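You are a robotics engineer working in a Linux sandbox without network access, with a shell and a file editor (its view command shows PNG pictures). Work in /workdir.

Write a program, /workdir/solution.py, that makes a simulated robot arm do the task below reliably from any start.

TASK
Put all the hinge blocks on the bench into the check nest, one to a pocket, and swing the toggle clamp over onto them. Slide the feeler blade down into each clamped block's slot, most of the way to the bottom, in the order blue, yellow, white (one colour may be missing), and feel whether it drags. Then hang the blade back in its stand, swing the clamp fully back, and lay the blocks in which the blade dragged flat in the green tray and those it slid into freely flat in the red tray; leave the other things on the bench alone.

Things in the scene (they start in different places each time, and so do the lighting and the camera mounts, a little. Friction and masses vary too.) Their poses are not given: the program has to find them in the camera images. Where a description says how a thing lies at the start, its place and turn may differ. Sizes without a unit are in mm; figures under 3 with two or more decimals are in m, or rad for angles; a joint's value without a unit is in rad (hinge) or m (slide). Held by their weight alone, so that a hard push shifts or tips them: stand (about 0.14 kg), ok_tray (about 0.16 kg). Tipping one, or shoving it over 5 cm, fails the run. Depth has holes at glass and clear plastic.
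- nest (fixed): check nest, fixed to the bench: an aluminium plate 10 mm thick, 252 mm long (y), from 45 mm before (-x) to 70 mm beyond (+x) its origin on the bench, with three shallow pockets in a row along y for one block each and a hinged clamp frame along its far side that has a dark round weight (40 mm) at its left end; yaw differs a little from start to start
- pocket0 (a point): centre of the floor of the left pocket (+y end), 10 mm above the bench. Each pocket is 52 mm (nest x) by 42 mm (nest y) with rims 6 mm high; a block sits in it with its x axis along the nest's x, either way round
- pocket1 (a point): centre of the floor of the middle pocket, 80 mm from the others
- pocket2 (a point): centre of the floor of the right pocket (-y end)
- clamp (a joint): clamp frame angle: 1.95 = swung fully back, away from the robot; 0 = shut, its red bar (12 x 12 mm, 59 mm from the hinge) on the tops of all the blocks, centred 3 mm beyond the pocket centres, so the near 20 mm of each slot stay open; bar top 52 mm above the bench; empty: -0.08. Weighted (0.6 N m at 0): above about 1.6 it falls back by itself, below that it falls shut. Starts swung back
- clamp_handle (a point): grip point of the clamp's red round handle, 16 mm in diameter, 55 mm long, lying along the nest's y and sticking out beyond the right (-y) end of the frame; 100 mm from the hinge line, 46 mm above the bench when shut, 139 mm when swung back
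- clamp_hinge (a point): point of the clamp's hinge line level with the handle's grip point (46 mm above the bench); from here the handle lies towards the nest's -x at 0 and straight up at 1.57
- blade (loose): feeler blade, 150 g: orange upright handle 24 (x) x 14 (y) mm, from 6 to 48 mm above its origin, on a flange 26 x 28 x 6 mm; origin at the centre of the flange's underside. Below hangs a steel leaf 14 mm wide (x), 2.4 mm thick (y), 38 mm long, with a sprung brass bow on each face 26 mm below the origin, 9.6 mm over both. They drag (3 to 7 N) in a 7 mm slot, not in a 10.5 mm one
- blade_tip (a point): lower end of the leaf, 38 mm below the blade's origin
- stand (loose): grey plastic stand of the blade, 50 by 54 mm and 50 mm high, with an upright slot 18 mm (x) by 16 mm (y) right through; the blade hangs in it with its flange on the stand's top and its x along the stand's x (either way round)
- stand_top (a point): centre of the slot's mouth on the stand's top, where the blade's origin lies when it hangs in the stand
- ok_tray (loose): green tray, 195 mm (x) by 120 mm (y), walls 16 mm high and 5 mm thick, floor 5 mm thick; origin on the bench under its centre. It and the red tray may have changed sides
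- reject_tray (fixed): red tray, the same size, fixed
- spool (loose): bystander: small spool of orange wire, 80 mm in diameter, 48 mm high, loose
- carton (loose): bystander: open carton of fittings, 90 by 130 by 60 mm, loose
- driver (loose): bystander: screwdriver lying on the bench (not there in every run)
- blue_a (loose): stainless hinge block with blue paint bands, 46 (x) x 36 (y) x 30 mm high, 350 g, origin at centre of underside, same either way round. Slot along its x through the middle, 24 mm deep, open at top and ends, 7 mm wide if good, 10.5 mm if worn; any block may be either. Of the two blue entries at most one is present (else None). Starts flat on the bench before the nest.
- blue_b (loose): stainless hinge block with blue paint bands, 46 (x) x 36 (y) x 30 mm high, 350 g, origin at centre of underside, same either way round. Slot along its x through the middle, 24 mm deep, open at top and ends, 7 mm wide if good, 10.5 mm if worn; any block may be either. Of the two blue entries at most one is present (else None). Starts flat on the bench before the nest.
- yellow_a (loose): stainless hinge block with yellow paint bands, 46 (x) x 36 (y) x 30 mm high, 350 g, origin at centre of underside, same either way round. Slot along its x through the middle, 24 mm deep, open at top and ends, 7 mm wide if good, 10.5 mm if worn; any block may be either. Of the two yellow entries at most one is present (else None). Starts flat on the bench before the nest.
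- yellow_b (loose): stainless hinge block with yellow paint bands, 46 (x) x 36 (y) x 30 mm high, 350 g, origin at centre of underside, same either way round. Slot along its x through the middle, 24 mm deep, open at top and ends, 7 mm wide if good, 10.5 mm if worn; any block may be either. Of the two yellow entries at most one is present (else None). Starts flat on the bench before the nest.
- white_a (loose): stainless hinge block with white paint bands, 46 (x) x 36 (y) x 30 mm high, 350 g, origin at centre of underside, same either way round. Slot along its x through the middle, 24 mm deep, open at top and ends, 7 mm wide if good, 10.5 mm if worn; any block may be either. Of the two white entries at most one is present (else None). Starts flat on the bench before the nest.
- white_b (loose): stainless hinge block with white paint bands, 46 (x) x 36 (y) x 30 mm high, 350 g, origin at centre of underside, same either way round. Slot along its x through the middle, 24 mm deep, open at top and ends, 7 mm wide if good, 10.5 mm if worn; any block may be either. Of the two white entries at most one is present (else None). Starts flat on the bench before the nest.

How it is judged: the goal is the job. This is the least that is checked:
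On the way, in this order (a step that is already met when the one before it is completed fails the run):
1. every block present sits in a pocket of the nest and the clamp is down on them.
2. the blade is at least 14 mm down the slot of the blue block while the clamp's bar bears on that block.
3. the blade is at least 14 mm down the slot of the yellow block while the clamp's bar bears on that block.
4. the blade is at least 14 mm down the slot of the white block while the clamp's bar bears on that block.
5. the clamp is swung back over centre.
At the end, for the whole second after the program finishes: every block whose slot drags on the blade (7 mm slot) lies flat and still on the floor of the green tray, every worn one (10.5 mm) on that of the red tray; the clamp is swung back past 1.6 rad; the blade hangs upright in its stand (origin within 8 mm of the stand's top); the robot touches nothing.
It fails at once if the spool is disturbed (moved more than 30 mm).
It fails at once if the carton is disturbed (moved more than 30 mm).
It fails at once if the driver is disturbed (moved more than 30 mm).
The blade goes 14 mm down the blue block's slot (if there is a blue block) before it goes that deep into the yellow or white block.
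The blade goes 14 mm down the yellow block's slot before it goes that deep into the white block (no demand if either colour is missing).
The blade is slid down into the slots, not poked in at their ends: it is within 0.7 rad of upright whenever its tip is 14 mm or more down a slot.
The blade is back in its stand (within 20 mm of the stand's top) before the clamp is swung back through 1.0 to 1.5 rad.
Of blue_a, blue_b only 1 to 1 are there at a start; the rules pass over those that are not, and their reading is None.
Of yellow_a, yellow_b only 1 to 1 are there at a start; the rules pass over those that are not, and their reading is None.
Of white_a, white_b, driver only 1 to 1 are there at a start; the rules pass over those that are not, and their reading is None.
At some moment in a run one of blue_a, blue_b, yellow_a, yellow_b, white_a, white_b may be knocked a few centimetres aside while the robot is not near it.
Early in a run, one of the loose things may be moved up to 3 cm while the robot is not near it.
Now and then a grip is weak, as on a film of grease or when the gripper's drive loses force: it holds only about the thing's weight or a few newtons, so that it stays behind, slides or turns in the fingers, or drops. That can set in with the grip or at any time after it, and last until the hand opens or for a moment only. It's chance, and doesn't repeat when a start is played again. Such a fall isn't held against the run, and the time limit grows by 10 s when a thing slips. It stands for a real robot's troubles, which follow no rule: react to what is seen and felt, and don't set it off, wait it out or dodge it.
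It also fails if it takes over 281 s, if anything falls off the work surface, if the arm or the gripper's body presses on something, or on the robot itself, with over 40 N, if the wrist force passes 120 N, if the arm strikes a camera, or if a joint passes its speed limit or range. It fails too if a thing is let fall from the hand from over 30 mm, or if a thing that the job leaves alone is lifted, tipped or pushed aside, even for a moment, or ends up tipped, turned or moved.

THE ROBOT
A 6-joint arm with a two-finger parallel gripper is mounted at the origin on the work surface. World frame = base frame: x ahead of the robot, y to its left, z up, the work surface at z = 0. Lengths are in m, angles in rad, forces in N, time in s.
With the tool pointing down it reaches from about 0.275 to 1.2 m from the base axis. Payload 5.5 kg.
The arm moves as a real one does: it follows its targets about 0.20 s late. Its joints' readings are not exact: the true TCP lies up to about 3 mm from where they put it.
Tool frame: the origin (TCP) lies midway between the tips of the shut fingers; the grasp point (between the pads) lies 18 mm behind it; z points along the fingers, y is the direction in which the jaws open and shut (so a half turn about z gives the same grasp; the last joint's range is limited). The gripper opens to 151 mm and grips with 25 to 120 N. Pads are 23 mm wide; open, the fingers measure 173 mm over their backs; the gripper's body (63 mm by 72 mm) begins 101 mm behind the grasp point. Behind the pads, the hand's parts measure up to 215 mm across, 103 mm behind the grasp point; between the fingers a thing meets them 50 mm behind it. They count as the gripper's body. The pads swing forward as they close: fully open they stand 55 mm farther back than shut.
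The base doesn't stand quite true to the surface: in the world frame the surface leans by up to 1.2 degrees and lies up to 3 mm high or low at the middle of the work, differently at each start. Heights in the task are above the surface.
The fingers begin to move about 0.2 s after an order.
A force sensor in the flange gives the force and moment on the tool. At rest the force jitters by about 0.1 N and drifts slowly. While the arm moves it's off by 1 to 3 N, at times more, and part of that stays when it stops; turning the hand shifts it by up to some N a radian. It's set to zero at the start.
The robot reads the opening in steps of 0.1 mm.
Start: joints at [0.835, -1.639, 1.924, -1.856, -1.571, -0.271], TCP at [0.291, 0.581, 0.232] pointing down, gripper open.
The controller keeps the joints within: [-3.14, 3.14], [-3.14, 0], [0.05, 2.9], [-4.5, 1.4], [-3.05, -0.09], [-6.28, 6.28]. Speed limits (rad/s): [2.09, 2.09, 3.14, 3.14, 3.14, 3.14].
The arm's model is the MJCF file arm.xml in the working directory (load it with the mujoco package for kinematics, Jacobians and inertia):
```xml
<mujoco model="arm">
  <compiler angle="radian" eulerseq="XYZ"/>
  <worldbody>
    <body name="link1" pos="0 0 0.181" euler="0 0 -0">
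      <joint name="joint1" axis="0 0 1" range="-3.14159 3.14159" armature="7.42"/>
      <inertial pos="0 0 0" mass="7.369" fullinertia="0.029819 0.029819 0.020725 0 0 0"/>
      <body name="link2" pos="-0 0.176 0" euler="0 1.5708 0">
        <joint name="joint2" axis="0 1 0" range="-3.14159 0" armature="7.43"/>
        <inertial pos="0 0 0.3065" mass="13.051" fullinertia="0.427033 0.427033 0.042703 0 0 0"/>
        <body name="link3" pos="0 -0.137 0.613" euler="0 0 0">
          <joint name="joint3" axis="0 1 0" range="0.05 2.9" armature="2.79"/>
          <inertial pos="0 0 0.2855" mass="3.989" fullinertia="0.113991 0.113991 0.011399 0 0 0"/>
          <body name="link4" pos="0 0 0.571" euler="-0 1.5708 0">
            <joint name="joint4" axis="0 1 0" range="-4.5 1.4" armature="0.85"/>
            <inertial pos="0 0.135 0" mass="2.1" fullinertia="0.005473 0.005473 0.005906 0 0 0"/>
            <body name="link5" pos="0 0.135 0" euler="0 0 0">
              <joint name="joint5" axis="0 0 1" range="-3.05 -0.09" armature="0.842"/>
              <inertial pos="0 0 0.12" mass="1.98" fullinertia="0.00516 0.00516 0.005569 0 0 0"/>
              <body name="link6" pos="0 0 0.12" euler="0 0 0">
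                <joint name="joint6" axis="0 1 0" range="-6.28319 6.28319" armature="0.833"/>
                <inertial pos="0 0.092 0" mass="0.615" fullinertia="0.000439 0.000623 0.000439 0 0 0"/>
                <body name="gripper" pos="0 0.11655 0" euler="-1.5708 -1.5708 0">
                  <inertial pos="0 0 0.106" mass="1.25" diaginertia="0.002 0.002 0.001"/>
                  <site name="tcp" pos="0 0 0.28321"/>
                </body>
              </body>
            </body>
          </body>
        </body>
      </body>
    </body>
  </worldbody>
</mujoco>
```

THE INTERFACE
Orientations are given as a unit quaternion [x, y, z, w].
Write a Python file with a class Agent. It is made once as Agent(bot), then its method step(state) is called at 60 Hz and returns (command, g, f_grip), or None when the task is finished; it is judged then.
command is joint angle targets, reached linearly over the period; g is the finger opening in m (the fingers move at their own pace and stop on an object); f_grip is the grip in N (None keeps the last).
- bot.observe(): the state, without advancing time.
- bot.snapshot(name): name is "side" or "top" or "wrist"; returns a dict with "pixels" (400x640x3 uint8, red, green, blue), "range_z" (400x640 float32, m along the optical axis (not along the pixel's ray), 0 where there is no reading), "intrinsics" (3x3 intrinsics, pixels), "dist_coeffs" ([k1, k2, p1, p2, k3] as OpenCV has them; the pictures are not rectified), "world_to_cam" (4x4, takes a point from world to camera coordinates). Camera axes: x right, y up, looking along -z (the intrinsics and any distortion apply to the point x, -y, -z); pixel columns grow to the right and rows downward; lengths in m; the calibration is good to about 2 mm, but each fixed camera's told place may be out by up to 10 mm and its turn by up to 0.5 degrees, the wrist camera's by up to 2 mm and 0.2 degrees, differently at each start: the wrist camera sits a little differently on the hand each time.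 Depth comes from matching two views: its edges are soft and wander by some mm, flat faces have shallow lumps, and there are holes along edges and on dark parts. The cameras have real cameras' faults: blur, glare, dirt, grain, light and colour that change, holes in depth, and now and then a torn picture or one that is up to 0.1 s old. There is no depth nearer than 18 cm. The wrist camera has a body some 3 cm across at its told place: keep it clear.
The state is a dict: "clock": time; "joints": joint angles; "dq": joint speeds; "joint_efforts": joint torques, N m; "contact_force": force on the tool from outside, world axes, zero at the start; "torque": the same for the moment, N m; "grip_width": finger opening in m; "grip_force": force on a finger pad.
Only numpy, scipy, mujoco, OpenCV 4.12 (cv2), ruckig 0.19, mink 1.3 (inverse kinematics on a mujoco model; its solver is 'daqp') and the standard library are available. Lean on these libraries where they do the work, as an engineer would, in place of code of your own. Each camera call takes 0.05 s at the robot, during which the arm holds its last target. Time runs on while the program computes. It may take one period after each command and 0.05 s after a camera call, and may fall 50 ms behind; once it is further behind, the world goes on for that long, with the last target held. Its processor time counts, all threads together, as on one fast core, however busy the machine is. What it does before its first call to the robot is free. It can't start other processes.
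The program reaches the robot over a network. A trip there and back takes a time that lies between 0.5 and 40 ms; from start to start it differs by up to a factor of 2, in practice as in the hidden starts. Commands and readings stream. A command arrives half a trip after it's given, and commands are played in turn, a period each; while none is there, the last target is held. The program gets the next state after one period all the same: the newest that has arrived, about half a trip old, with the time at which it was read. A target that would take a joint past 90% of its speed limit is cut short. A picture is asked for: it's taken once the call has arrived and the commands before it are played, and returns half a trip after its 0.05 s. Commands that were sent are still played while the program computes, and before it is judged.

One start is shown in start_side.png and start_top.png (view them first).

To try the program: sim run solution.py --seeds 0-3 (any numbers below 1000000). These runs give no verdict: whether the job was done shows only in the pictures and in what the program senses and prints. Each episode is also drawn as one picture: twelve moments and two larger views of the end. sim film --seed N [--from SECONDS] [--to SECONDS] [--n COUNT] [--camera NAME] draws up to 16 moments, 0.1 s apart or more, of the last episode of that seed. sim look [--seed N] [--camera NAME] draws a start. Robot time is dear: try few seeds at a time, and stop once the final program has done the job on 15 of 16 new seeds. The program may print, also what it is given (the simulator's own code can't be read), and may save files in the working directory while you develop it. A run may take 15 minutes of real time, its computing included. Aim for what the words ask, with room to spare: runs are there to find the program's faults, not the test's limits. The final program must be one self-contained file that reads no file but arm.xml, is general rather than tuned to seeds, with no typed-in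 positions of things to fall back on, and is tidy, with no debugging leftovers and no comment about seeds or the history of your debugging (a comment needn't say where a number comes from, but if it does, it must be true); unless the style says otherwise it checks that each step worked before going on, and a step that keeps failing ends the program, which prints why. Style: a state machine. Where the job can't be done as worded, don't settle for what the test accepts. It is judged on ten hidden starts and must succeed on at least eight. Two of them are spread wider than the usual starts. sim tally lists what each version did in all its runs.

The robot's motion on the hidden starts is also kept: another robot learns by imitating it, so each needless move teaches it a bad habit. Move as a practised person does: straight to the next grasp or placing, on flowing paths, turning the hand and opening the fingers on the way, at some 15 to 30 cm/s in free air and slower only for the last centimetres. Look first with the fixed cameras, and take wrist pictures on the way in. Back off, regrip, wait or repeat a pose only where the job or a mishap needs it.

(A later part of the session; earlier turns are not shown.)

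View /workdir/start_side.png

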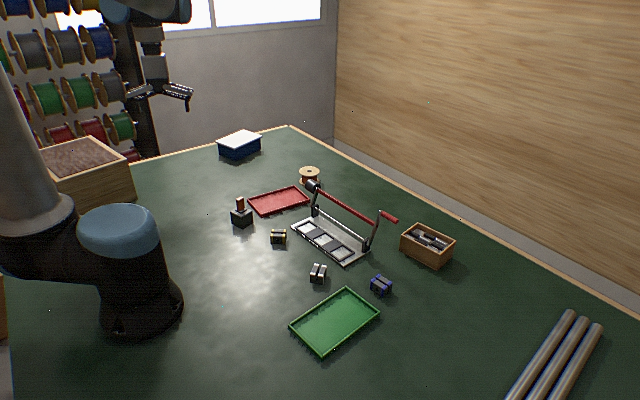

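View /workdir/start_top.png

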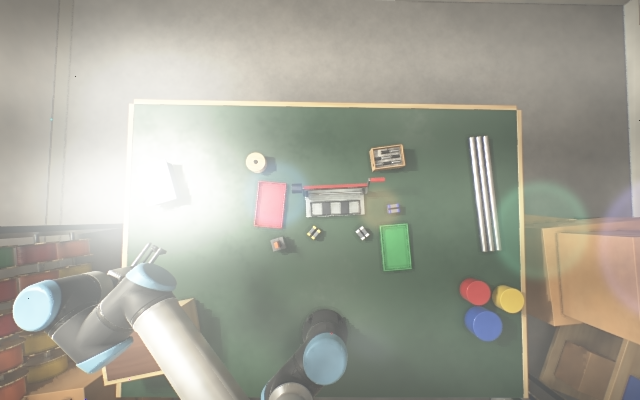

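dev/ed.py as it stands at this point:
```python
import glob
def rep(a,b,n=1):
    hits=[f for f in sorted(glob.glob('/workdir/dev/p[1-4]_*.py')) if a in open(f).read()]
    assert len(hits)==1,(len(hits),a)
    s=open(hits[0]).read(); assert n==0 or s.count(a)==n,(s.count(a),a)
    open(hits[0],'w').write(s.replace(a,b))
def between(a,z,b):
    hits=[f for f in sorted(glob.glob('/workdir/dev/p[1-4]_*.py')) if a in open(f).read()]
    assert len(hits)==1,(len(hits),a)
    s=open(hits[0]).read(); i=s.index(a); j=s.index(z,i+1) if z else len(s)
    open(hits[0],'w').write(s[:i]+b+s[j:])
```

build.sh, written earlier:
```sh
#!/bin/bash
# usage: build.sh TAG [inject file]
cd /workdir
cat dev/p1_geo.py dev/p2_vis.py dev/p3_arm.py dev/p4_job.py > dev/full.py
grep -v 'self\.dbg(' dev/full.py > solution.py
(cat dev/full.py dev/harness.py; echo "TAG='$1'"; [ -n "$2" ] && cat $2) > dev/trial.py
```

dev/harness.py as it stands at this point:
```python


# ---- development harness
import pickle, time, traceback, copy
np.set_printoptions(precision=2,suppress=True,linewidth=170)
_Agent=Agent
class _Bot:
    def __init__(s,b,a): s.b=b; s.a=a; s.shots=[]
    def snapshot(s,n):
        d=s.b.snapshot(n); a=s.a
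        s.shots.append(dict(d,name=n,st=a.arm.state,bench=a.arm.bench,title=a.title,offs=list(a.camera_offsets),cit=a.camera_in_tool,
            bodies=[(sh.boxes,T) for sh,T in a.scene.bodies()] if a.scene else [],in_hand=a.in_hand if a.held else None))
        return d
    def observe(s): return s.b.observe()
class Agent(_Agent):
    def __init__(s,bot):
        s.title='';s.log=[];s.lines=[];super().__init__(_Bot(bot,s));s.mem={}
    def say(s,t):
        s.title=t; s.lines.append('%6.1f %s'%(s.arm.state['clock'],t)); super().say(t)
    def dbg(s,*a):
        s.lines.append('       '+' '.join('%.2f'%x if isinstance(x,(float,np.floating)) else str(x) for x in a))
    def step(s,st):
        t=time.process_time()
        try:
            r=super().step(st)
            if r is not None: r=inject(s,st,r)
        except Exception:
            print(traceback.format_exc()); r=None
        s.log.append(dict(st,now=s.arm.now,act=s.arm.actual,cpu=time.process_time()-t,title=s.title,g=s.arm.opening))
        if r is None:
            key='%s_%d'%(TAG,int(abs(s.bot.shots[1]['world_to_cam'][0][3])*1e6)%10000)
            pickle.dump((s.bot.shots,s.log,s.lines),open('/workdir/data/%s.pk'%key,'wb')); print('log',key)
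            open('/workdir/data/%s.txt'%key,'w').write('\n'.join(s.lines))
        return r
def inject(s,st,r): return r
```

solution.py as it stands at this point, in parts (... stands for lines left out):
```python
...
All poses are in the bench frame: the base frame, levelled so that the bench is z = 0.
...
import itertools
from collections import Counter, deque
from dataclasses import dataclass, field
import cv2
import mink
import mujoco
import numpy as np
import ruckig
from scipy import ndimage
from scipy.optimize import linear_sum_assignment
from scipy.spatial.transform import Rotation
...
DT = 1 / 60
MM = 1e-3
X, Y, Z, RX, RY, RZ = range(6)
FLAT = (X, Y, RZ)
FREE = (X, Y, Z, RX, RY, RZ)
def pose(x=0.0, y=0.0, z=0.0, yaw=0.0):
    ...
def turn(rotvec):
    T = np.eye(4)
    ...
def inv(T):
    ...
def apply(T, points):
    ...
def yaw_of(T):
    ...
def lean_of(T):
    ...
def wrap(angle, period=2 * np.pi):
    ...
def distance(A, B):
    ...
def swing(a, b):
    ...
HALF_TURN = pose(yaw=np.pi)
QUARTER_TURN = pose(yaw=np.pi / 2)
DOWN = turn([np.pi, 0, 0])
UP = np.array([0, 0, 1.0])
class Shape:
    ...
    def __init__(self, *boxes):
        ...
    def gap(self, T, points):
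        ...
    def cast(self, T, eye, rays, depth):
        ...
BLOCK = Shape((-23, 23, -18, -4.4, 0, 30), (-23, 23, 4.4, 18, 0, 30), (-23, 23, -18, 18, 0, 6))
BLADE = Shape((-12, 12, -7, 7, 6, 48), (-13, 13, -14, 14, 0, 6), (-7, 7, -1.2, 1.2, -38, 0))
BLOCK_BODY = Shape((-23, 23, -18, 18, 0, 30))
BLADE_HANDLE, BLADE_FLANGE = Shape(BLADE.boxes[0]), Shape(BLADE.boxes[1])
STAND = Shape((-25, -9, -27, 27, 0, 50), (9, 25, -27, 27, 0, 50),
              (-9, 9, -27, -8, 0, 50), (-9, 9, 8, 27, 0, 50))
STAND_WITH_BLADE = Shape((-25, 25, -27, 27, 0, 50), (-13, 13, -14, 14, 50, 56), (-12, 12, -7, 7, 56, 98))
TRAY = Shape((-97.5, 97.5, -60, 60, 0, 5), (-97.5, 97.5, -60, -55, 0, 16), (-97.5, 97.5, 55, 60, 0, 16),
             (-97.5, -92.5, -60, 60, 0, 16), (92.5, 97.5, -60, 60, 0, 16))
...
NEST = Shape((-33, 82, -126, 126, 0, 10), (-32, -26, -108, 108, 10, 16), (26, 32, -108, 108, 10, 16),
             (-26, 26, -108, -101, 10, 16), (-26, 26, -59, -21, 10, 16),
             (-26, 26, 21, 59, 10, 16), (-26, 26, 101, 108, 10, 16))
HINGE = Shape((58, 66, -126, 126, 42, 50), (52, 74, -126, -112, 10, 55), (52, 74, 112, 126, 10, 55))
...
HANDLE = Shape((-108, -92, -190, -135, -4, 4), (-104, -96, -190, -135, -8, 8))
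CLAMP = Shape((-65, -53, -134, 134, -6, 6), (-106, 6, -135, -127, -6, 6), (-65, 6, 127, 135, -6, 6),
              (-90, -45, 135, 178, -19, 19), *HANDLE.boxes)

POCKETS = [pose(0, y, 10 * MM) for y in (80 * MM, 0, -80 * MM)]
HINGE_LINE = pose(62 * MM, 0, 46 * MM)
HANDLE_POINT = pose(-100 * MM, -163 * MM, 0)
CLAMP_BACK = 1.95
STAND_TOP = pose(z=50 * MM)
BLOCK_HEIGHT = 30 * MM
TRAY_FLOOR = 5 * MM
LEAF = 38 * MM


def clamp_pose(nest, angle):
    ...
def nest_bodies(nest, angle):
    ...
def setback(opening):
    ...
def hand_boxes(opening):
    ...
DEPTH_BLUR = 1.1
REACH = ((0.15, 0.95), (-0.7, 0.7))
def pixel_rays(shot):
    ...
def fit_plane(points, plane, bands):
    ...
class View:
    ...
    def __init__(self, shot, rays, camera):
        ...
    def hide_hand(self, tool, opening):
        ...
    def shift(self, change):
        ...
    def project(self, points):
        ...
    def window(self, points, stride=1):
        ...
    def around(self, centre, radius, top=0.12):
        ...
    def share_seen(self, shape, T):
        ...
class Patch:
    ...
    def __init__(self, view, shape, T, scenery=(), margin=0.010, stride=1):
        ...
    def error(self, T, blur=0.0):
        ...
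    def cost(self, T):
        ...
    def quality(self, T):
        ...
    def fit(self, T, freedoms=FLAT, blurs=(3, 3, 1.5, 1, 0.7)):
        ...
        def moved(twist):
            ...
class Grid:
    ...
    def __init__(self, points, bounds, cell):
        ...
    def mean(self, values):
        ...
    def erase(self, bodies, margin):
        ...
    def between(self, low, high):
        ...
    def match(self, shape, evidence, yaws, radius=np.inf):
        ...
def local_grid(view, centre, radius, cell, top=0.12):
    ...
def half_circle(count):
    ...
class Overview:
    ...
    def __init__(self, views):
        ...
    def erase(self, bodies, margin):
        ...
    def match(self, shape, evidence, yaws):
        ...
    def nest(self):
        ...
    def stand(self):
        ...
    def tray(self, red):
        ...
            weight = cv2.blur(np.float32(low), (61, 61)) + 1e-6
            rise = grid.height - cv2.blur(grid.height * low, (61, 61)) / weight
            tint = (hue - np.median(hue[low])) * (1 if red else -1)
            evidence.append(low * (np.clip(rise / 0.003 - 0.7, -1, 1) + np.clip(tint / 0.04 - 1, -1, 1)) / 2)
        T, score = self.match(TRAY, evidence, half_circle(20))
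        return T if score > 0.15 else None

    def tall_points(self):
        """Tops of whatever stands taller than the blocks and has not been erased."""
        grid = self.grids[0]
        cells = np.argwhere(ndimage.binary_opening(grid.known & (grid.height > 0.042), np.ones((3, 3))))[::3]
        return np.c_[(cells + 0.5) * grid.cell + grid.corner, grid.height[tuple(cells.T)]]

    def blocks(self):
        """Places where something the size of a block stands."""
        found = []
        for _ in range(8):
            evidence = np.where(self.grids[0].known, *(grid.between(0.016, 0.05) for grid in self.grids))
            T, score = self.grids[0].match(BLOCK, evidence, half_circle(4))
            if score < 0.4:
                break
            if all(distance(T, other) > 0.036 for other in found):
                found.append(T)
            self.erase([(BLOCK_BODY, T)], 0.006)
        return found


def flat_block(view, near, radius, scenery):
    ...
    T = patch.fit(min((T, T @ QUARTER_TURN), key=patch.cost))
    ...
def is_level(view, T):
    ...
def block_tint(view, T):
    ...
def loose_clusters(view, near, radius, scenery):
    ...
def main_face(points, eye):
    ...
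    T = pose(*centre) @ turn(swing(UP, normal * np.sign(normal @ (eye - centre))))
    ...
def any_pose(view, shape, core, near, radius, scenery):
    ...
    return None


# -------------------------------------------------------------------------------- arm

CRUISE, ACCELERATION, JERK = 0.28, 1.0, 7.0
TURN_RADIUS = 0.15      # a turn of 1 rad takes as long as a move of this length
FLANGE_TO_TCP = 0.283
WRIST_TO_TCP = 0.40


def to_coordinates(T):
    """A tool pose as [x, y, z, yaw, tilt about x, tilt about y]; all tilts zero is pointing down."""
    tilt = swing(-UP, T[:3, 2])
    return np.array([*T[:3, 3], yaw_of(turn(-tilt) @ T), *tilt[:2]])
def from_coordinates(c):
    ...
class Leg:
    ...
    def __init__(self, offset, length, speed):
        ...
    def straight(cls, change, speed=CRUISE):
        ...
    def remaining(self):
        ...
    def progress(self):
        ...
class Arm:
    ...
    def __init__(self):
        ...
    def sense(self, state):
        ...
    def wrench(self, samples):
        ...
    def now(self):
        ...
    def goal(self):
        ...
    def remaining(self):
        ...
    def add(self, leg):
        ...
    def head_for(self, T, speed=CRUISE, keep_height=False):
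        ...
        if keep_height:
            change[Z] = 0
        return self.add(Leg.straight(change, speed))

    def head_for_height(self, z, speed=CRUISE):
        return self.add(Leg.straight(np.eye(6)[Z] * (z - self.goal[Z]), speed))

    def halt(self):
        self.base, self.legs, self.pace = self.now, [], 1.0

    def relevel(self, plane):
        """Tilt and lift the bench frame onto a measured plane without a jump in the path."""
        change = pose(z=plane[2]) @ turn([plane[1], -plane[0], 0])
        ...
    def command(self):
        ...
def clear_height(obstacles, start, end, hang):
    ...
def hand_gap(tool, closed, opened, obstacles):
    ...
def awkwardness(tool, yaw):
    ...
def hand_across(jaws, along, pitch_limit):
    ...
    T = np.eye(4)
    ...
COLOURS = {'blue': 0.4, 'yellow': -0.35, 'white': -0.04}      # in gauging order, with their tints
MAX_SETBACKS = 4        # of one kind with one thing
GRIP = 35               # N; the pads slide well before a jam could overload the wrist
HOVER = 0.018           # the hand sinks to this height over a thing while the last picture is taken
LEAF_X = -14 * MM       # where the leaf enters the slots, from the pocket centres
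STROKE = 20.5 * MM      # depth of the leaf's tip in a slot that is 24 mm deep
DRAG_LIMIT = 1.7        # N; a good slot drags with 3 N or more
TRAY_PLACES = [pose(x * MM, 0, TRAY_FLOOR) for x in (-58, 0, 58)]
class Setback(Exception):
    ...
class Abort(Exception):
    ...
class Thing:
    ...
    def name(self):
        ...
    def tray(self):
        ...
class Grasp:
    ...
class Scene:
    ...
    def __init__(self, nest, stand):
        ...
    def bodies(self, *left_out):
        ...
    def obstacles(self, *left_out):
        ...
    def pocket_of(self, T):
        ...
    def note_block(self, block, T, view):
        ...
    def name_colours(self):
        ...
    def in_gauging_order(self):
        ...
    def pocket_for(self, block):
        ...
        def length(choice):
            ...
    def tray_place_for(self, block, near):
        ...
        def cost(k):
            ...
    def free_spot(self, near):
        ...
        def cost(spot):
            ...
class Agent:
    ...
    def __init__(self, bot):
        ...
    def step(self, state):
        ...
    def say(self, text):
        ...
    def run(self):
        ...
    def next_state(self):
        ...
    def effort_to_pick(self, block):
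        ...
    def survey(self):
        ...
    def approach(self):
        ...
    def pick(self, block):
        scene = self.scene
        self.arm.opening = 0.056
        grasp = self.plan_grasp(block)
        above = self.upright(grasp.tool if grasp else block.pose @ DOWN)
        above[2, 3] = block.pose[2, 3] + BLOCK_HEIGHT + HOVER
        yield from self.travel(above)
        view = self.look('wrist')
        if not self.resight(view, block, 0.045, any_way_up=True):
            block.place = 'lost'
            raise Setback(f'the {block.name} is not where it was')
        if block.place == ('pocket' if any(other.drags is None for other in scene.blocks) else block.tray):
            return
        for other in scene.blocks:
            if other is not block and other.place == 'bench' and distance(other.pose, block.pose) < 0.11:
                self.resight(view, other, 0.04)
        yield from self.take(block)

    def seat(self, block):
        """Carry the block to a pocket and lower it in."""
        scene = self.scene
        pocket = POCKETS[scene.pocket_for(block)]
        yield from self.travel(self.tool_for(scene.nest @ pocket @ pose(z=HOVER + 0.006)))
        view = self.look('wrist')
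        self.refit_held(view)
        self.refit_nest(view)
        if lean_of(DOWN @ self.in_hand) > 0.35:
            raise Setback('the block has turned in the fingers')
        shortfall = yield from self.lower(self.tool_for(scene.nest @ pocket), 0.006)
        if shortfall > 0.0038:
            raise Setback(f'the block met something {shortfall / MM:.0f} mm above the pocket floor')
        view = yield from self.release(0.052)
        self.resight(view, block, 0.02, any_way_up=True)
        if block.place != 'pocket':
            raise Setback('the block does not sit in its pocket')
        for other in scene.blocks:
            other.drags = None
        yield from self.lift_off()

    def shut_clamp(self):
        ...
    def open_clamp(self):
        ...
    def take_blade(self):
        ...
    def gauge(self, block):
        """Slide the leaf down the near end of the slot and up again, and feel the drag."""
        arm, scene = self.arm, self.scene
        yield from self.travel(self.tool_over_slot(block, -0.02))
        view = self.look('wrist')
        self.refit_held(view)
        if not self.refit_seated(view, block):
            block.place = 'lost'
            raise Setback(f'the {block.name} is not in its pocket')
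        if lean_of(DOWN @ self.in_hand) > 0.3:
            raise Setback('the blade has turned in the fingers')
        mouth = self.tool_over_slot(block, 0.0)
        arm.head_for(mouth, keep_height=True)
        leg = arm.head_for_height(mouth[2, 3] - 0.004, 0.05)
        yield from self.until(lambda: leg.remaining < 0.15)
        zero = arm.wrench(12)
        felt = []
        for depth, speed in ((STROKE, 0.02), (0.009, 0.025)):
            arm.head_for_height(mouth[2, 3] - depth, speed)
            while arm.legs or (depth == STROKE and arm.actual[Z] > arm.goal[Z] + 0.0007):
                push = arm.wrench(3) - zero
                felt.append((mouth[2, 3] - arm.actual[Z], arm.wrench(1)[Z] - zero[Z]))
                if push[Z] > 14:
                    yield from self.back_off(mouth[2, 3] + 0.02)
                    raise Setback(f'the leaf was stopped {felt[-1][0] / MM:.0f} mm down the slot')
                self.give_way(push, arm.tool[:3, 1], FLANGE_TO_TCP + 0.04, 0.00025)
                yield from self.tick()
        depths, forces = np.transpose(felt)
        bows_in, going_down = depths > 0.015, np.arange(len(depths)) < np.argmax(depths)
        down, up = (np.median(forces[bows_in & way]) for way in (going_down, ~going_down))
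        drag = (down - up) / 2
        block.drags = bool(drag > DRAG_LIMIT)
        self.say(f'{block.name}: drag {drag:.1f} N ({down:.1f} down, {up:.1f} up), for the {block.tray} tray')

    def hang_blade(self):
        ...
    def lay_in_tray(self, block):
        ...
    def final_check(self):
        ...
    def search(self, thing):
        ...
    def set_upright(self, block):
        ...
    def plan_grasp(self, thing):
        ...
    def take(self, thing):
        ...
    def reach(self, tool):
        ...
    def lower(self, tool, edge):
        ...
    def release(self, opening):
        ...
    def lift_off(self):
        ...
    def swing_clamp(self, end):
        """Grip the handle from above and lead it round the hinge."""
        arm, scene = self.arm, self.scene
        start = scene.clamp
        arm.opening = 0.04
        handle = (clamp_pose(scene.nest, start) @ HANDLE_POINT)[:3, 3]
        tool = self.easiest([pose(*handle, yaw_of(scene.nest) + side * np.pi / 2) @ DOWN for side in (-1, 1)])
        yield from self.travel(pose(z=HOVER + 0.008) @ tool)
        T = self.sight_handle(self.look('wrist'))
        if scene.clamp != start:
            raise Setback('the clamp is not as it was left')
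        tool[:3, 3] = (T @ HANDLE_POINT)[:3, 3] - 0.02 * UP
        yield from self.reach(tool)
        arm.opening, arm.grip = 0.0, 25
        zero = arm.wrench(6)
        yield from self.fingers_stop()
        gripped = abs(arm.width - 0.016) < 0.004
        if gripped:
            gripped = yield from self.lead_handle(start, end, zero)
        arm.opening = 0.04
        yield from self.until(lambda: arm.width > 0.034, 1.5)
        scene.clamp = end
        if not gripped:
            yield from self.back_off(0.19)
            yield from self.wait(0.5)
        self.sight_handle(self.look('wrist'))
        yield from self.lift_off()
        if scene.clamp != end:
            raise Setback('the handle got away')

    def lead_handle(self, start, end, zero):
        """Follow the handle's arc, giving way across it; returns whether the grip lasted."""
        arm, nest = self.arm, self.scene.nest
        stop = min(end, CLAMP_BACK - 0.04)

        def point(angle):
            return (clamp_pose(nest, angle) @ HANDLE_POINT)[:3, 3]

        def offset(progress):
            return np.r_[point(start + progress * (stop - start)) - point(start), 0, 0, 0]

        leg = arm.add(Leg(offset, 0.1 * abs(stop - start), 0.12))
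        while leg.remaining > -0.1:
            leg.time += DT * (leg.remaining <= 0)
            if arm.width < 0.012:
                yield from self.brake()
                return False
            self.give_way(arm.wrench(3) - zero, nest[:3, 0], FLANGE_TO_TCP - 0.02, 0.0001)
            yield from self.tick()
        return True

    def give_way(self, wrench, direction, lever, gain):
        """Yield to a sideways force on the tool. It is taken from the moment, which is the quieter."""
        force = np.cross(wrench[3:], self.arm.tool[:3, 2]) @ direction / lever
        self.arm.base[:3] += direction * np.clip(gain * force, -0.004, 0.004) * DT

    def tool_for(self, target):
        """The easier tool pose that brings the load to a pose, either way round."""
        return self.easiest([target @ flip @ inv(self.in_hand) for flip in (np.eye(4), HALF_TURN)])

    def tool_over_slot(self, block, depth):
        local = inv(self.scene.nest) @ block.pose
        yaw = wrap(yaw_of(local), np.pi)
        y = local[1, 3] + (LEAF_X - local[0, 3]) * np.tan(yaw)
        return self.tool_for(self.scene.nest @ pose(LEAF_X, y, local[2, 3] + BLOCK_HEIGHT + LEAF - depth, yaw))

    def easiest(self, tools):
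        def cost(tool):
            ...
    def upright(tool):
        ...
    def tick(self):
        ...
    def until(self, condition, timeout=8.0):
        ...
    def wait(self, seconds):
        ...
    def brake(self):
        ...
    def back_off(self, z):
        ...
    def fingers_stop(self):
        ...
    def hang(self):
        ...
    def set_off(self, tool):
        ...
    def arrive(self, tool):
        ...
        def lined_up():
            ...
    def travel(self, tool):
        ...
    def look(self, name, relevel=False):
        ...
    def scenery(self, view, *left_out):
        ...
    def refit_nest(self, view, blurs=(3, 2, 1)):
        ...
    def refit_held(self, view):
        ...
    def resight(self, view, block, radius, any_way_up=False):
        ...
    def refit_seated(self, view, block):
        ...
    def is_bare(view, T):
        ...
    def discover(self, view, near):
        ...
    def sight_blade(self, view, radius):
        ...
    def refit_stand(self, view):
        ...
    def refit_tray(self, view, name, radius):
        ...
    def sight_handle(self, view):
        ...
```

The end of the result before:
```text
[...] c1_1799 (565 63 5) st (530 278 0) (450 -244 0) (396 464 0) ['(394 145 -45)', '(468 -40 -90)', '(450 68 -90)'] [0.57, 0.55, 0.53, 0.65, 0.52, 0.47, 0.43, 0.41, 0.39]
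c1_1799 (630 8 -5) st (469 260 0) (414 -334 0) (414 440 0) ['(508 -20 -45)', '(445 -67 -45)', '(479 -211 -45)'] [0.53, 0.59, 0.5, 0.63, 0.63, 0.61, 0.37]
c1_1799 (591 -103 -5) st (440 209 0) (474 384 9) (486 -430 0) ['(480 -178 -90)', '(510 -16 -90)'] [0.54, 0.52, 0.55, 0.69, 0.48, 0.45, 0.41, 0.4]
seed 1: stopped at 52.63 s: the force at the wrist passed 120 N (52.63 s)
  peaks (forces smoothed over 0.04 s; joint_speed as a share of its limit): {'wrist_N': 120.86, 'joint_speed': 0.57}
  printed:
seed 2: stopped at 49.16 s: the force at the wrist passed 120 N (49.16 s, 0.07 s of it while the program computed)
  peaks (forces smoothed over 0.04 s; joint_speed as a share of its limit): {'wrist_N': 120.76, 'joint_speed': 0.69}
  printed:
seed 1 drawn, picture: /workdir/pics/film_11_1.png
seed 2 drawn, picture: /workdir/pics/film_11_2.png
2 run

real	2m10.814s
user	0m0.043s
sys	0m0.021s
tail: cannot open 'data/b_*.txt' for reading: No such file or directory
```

```bash
cd /workdir; python - <<'E'
s=open('dev/harness.py').read()
s=s.replace("        if r is None:\n","        if r is None or (np.linalg.norm(st['contact_force'])>90 and not s.mem.get('d')):\n            s.mem['d']=1\n")
open('dev/harness.py','w').write(s)
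E
sim film --seed 2 --from 44 --to 49.2 --n 12 --camera wrist
```

View /workdir/pics/film_11_1.png

```text
picture: /workdir/pics/part_0_2.png
```

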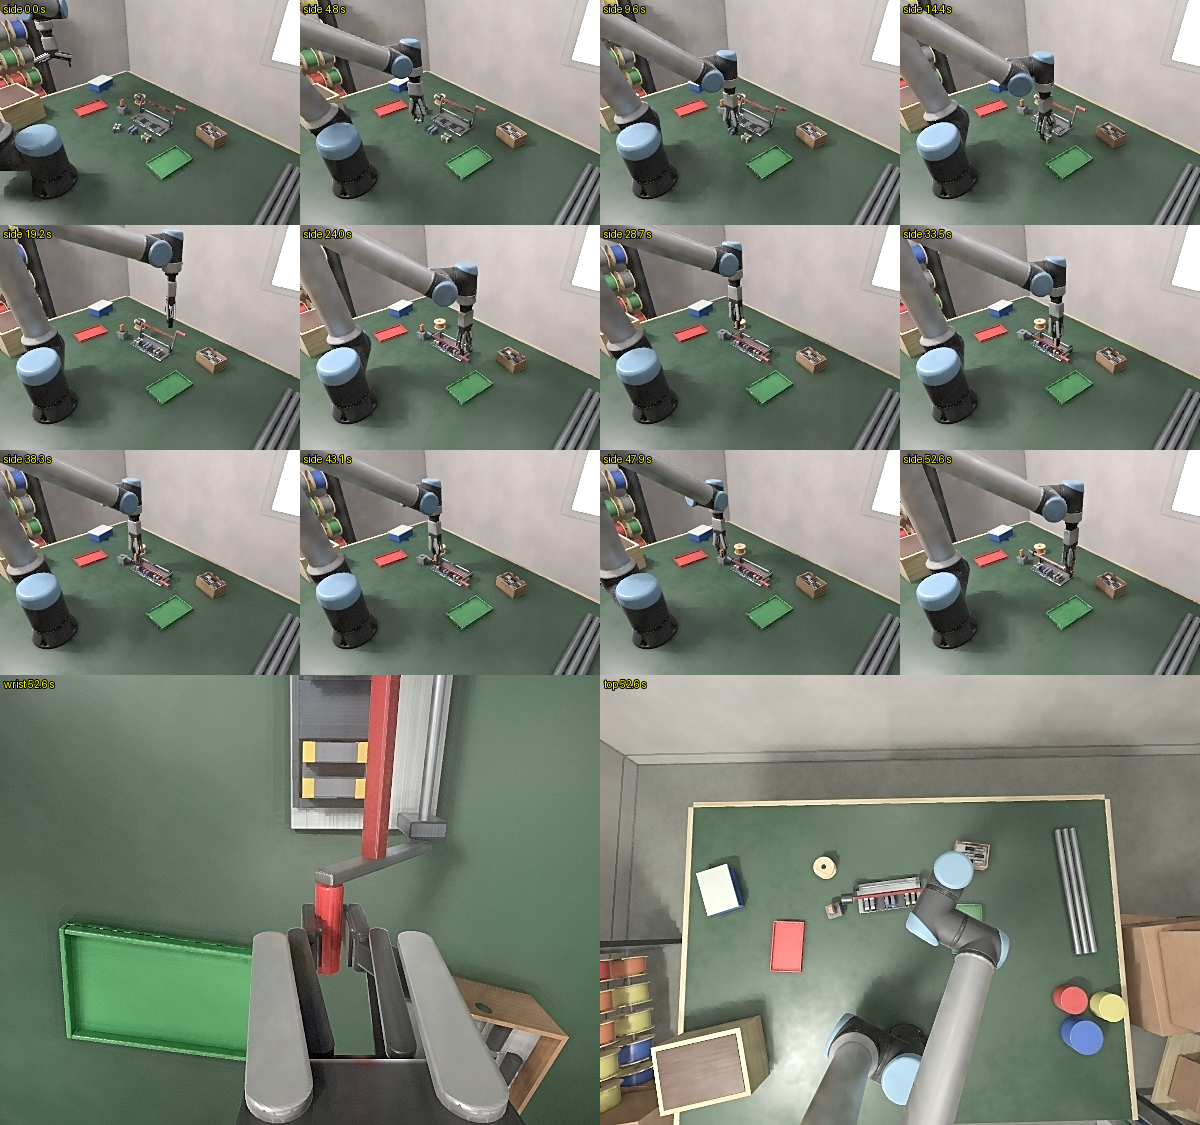

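```bash
cd /workdir/dev; python - <<'E'
from ed import *
between('    def lead_handle(','    def tool_for','''    def lead_handle(self, start, end, zero):
        """Follow the handle's arc, giving way along the radius; returns whether the grip lasted.

        On its way up the round handle rolls down the pad that pushes it, and would wedge if
        it were made to slide, so there the hand rises by the rolled length as well.
        """
        arm, nest = self.arm, self.scene.nest
        stop = min(end, CLAMP_BACK - 0.04)
        rising = stop > start

        def point(angle):
            rolled = rising * HANDLE_RADIUS * min(angle, 1.3)
            return (clamp_pose(nest, angle) @ HANDLE_POINT)[:3, 3] + rolled * UP

        def offset(progress):
            return np.r_[point(start + progress * (stop - start)) - point(start), 0, 0, 0]

        leg = arm.add(Leg(offset, 0.1 * abs(stop - start), 0.12))
        angles = deque([start], maxlen=round(LAG / DT))
        while abs(angles[0] - stop) > 0.01:
            angles.append(start + leg.progress * (stop - start))
            force = (arm.wrench(3) - zero)[:3]
            if arm.width < 0.012 or np.linalg.norm(force) > 70:
                arm.halt()
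                return False
            outward = -clamp_pose(nest, angles[0])[:3, 0]
            arm.give_way(outward, 0.00012 * (force @ outward - 5 * rising))
            yield from self.tick()
        return True

''')
rep('''                self.give_way(push, arm.tool[:3, 1], FLANGE_TO_TCP + 0.04, 0.00025)
''','''                # The moment tells the sideways force on the bows far more quietly than the force does.
                across = arm.tool[:3, 1]
                arm.give_way(across, 0.00025 * np.cross(push[3:], arm.tool[:3, 2]) @ across / (FLANGE_TO_TCP + 0.04))
''')
rep('''    def halt(self):''','''    def give_way(self, direction, speed):
        self.base[:3] += direction * np.clip(speed, -0.008, 0.008) * DT

    def halt(self):''')
rep("FLANGE_TO_TCP = 0.283","LAG = 0.2\nFLANGE_TO_TCP = 0.283")
rep("CLAMP_BACK = 1.95","HANDLE_RADIUS = 8 * MM\nCLAMP_BACK = 1.95")
rep("(T @ HANDLE_POINT)[:3, 3] - 0.02 * UP","(T @ HANDLE_POINT)[:3, 3] - (0.024 if end > start else 0.018) * UP")
rep('''        found = []
        for _ in range(8):
            evidence = np.where(self.grids[0].known, *(grid.between(0.016, 0.05) for grid in self.grids))
''','''        found, beside_tall = [], ndimage.binary_dilation(self.tall, iterations=3)
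        for _ in range(8):
            evidence = np.where(self.grids[0].known, *(grid.between(0.016, 0.05) for grid in self.grids))
            evidence[beside_tall] = 0
''')
between('    def tall_points(','    def blocks(','''    @property
    def tall(self):
        """Cells of whatever stands taller than the blocks and has not been erased."""
        return ndimage.binary_opening(self.grids[0].known & (self.grids[0].height > 0.041), np.ones((3, 3)))

    def tall_points(self):
        grid, cells = self.grids[0], np.argwhere(self.tall)[::3]
        return np.c_[(cells + 0.5) * grid.cell + grid.corner, grid.height[tuple(cells.T)]]

''')
rep('''            block.place = 'lost'
            raise Setback(f'the {block.name} is not where it was')''','''            block.place = 'lost'
            if block.colour == 'unseen':
                scene.blocks.remove(block)
                self.discover(view, block.pose)
            raise Setback(f'the {block.name} is not where it was')''')
rep('''            other.drags = None
''','''            other.drags = None
        self.discover(view, self.arm.tool)
''')
E
cd ..; dev/build.sh b; sim run dev/trial.py --seeds 1-2 | grep -v '^ *[0-9.]* s '; tail -n 200 data/b_*.txt
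```

```text
seed 1: ran (56.03 s, 0.33 s of it while the program computed)
  peaks (forces smoothed over 0.04 s; joint_speed as a share of its limit): {'wrist_N': 26.93, 'joint_speed': 0.61}
  printed:
    Traceback (most recent call last):
      File "/workdir/dev/trial.py", line 1598, in step
        r=super().step(st)
      File "/workdir/dev/trial.py", line 855, in step
        if next(self.machine, 'done') == 'done':
           ~~~~^^^^^^^^^^^^^^^^^^^^^^
      File "/workdir/dev/trial.py", line 871, in run
        yield from state(*things)
      File "/workdir/dev/trial.py", line 1101, in lay_in_tray
        self.refit_tray(self.look('wrist'), name, 0.06)
        ~~~~~~~~~~~~~~~^^^^^^^^^^^^^^^^^^^^^^^^^^^^^^^^
      File "/workdir/dev/trial.py", line 1548, in refit_tray
        scenery = self.scenery(view, T)
      File "/workdir/dev/trial.py", line 1452, in scenery
        load = [(self.held.shape, view.tool @ self.in_hand)] if self.held and self.held not in left_out else []
                                                                              ^^^^^^^^^^^^^^^^^^^^^^^^^
    ValueError: The truth value of an array with more than one element is ambiguous. Use a.any() or a.all()
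    
    log b_2900
seed 2: ran (62.98 s, 0.11 s of it while the program computed)
  peaks (forces smoothed over 0.04 s; joint_speed as a share of its limit): {'wrist_N': 24.71, 'joint_speed': 0.69}
  printed:
    Traceback (most recent call last):
      File "/workdir/dev/trial.py", line 1598, in step
        r=super().step(st)
      File "/workdir/dev/trial.py", line 855, in step
        if next(self.machine, 'done') == 'done':
           ~~~~^^^^^^^^^^^^^^^^^^^^^^
      File "/workdir/dev/trial.py", line 871, in run
        yield from state(*things)
      File "/workdir/dev/trial.py", line 1101, in lay_in_tray
        self.refit_tray(self.look('wrist'), name, 0.06)
        ~~~~~~~~~~~~~~~^^^^^^^^^^^^^^^^^^^^^^^^^^^^^^^^
      File "/workdir/dev/trial.py", line 1548, in refit_tray
        scenery = self.scenery(view, T)
      File "/workdir/dev/trial.py", line 1452, in scenery
        load = [(self.held.shape, view.tool @ self.in_hand)] if self.held and self.held not in left_out else []
                                                                              ^^^^^^^^^^^^^^^^^^^^^^^^^
    ValueError: The truth value of an array with more than one element is ambiguous. Use a.any() or a.all()
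    
    log b_5850
seed 1 drawn, picture: /workdir/pics/film_13_1.png
seed 2 drawn, picture: /workdir/pics/film_13_2.png
2 run
==> data/b_2900.txt <==
   0.0 survey
   0.3 approach
       plane [-16.9    1.77   7.49] 1.65 [  3.98 -10.92  -0.82]
   2.0 pick white block
       plane [ 0.03 -1.65  1.04] 0.83 [-0.34 -0.1  -7.26]
   4.2 seat white block
       plane [ 1.47 -0.42 -0.97] -0.21 [ 0.55 -0.01 -2.11]
       held 0.72 [-0.48 -1.56  9.1 ] [ 0. -0. 10.] 0.06
       lower 2.78 1.00
       plane [ 1.32 -0.34 -0.76] -0.07 [ 0.09 -0.01  0.05]
   6.9 pick blue block
       plane [ 1.21 -1.14  0.  ] 0.50 [-0.61 -0.39 -2.1 ]
   9.5 seat blue block
       plane [ 1.37 -0.79 -0.98] -0.24 [ 0.57  0.01 -2.13]
       held 0.82 [-0.04 -0.03 10.79] [ 0.  0. 10.] 0.01
       lower 2.81 1.00
       plane [ 1.33 -0.88 -0.75] -0.03 [ 0.07 -0.01  0.03]
  12.1 pick yellow block
       plane [ 3.56 -1.79 -1.27] 0.52 [-0.61 -0.61 -2.03]
  14.9 seat yellow block
       plane [ 1.14 -1.54 -0.94] -0.23 [ 0.54  0.16 -2.11]
       held 0.82 [-0.86  0.04 10.86] [-0.  0. 10.] 0.03
       lower 2.80 1.00
       plane [ 0.21 -2.47 -0.17] 0.03 [ 0.05 -0.01  0.01]
  17.9 shut_clamp
       plane [ 3.87 -2.08 -3.02] -0.16 [ 0.59 -0.39 -2.05]
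       handle 1.95 0.56 [ 0.52  2.3  -2.18]
       plane [ 3.73 -3.   -2.01] 0.39 [-0.01 -0.01 -0.05]
       handle 0.00 0.75 [ 0.23  0.34 -0.73]
  23.4 take_blade
       plane [ 1.11  0.18 -1.88] -1.24 [-0.04  0.63 -2.07]
       blade 0.17 [-0.28 -0.08 50.  ] -0.07
  27.5 gauge blue block
       plane [ 1.3  -0.91  0.04] 0.72 [ 0.04 -0.64 -2.06]
       held 0.62 [ 0.65 -0.02 10.6 ] [ 0. -0. 12.] 0.01
       seated 0.77 [ 0.45 -0.28  0.  ] -0.01
  31.8 blue block: drag 0.4 N (0.2 down, -0.6 up), for the red tray
  31.8 gauge yellow block
       plane [ 1.44 -1.14 -0.65] 0.20 [ 0.03 -0.6  -1.65]
       held 0.74 [-0.46  0.24 11.39] [ 0. -0. 12.] 0.03
       seated 0.79 [ 0.22 -0.15  0.  ] -0.02
  35.3 yellow block: drag 0.1 N (-0.1 down, -0.4 up), for the red tray
  35.3 gauge white block
       plane [ 1.3  -0.47 -1.09] -0.43 [-0.08  0.65 -2.05]
       held 0.75 [ 0.13 -0.26 11.58] [ 0. -0. 12.] 0.01
       seated 0.79 [ 0.52 -0.3   0.  ] -0.01
  39.3 white block: drag 7.6 N (7.6 down, -7.6 up), for the green tray
  39.3 hang_blade
       plane [ 1.2   0.22 -1.17] -0.47 [-0.09  0.61 -2.07]
       held 0.60 [ 0.64 -0.11 11.21] [ 0. -0. 12.] 0.00
       stand 0.84 [3.89 0.53 0.  ] 0.28
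       lower 2.87 1.00
       plane [ 0.78 -0.13 -0.42] -0.04 [-0.    0.   -0.02]
       blade 0.79 [-0.09  0.11 50.  ] 0.02
  43.0 open_clamp
       plane [ 0.88 -3.89  0.26] 1.20 [-0.02 -0.67 -3.05]
       handle 0.00 0.79 [ 0.47 -0.98 -0.07]
       plane [ 1.1  -3.69 -1.45] -0.31 [ 0.02 -0.02 -0.02]
       handle 1.95 0.53 [ 1.35 -1.86 -2.65]
  49.0 pick yellow block
       plane [ 1.24 -1.08 -0.85] -0.10 [-0.09  0.05 -6.69]
  52.5 lay_in_tray yellow block
       plane [ 0.97  0.22 -1.39] -0.84 [-2.85 11.27  0.  ]
==> data/b_5850.txt <==
   0.0 survey
   0.4 approach
       plane [ 5.62 13.97 -5.91] -1.11 [ 3.25 -8.69 -0.49]
   2.7 pick blue block
       plane [ 0.71 -0.23 -0.23] 0.13 [-0.18  0.03 -5.69]
   5.1 seat blue block
       plane [ 0.08 -0.41 -0.47] -0.45 [ 0.46  0.43 -1.71]
       held 0.78 [-0.08  0.4  10.28] [-0. -0. 10.] 0.02
       lower 2.68 1.00
       plane [-0.06 -0.15  0.1 ] 0.05 [0.03 0.01 0.01]
   7.9 pick yellow block
       plane [ 0.41 -1.07  0.55] 0.81 [-0.5  -0.32 -1.72]
  10.8 seat yellow block
  11.3 setback: the yellow block slipped out of the fingers
  11.6 pick yellow block
       plane [ 0.68 -1.01 -0.38] -0.01 [-0.48 -0.19 -1.02]
  13.6 seat yellow block
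  14.1 setback: the yellow block slipped out of the fingers
  14.4 pick yellow block
       plane [ 0.58 -1.1  -0.34] -0.00 [-0.5  -0.19 -1.04]
  16.4 seat yellow block
       plane [ 0.13 -0.67 -0.83] -0.75 [ 0.4   0.22 -1.7 ]
       held 0.79 [-0.22 -0.02 10.28] [ 0.  0. 10.] 0.03
       lower 2.95 1.00
       plane [-0.16 -0.61  0.13] 0.03 [ 0.04 -0.01  0.01]
  19.2 pick white block
       plane [-0.26 -1.88  0.25] 0.52 [-0.4  -0.49 -1.65]
  22.2 seat white block
       plane [ 0.   -1.1  -0.62] -0.53 [ 0.46  0.5  -1.69]
       held 0.78 [-0.07 -0.06 10.31] [ 0. -0. 10.] 0.03
       lower 2.73 1.00
       plane [-0.15 -1.03  0.06] 0.05 [ 0.02  0.   -0.01]
  24.9 shut_clamp
       plane [ 1.22 -0.06 -1.71] -0.85 [ 0.37 -0.4  -1.64]
       handle 1.95 0.63 [ 2.52 -2.41  0.05]
       plane [ 0.92 -0.24  0.46] 1.01 [-0.01 -0.   -0.04]
       handle 0.00 0.77 [ 2.06 -2.27 -0.3 ]
  30.5 take_blade
       plane [-0.49  0.24  0.24] 0.08 [-0.18  0.56 -1.69]
       blade 0.84 [-0.12  0.16 50.  ] 0.03
  34.7 gauge blue block
       plane [ 0.08 -0.29 -0.55] -0.52 [ 0.41 -0.53 -1.53]
       held 0.71 [ 0.27 -0.53 11.87] [ 0.  0. 12.] 0.00
       seated 0.74 [ 0.63 -0.44  0.  ] -0.01
  38.8 blue block: drag 0.2 N (0.1 down, -0.3 up), for the red tray
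  38.8 gauge yellow block
       plane [-0.02 -0.77  0.08] 0.06 [-0.08 -0.51 -1.31]
       held 0.64 [ 0.2  -0.31 12.25] [ 0.  0. 12.] 0.01
       seated 0.77 [ 0.74 -0.75  0.  ] -0.00
  42.4 yellow block: drag 0.3 N (0.1 down, -0.4 up), for the red tray
  42.4 gauge white block
       plane [ 0.27 -1.1  -0.2 ] 0.04 [-0.09 -0.52 -1.32]
       held 0.71 [-0.26 -0.02 11.5 ] [ 0.  0. 12.] 0.01
       seated 0.78 [ 0.44 -0.68  0.  ] -0.01
  45.9 white block: drag 0.3 N (-0.0 down, -0.5 up), for the red tray
  45.9 hang_blade
       plane [-1.03  0.43  0.74] 0.38 [-0.23  0.53 -1.65]
       held 0.79 [-0.68 -0.29 11.73] [ 0.  0. 12.] 0.02
       stand 0.81 [-0.93 -0.01  0.  ] 0.00
       lower 2.76 1.00
       plane [-1.18  0.57  0.56] 0.16 [ 0.02  0.01 -0.01]
       blade 0.79 [ 0.04 -0.11 50.  ] 0.01
  49.9 open_clamp
       plane [-1.04 -0.63  0.1 ] -0.39 [ 0.15 -0.58 -2.38]
       handle 0.00 0.80 [2.24 0.65 0.29]
       plane [-0.79 -0.11 -0.15] -0.68 [ 0.03 -0.   -0.03]
       handle 1.95 0.60 [ 2.22  3.71 -1.91]
  56.0 pick white block
       plane [-0.48 -1.32  0.66] 0.47 [-0.09  0.04 -5.34]
  59.4 lay_in_tray white block
       plane [-0.34  0.36  0.25] 0.18 [-2.62  8.95  0.02]
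```

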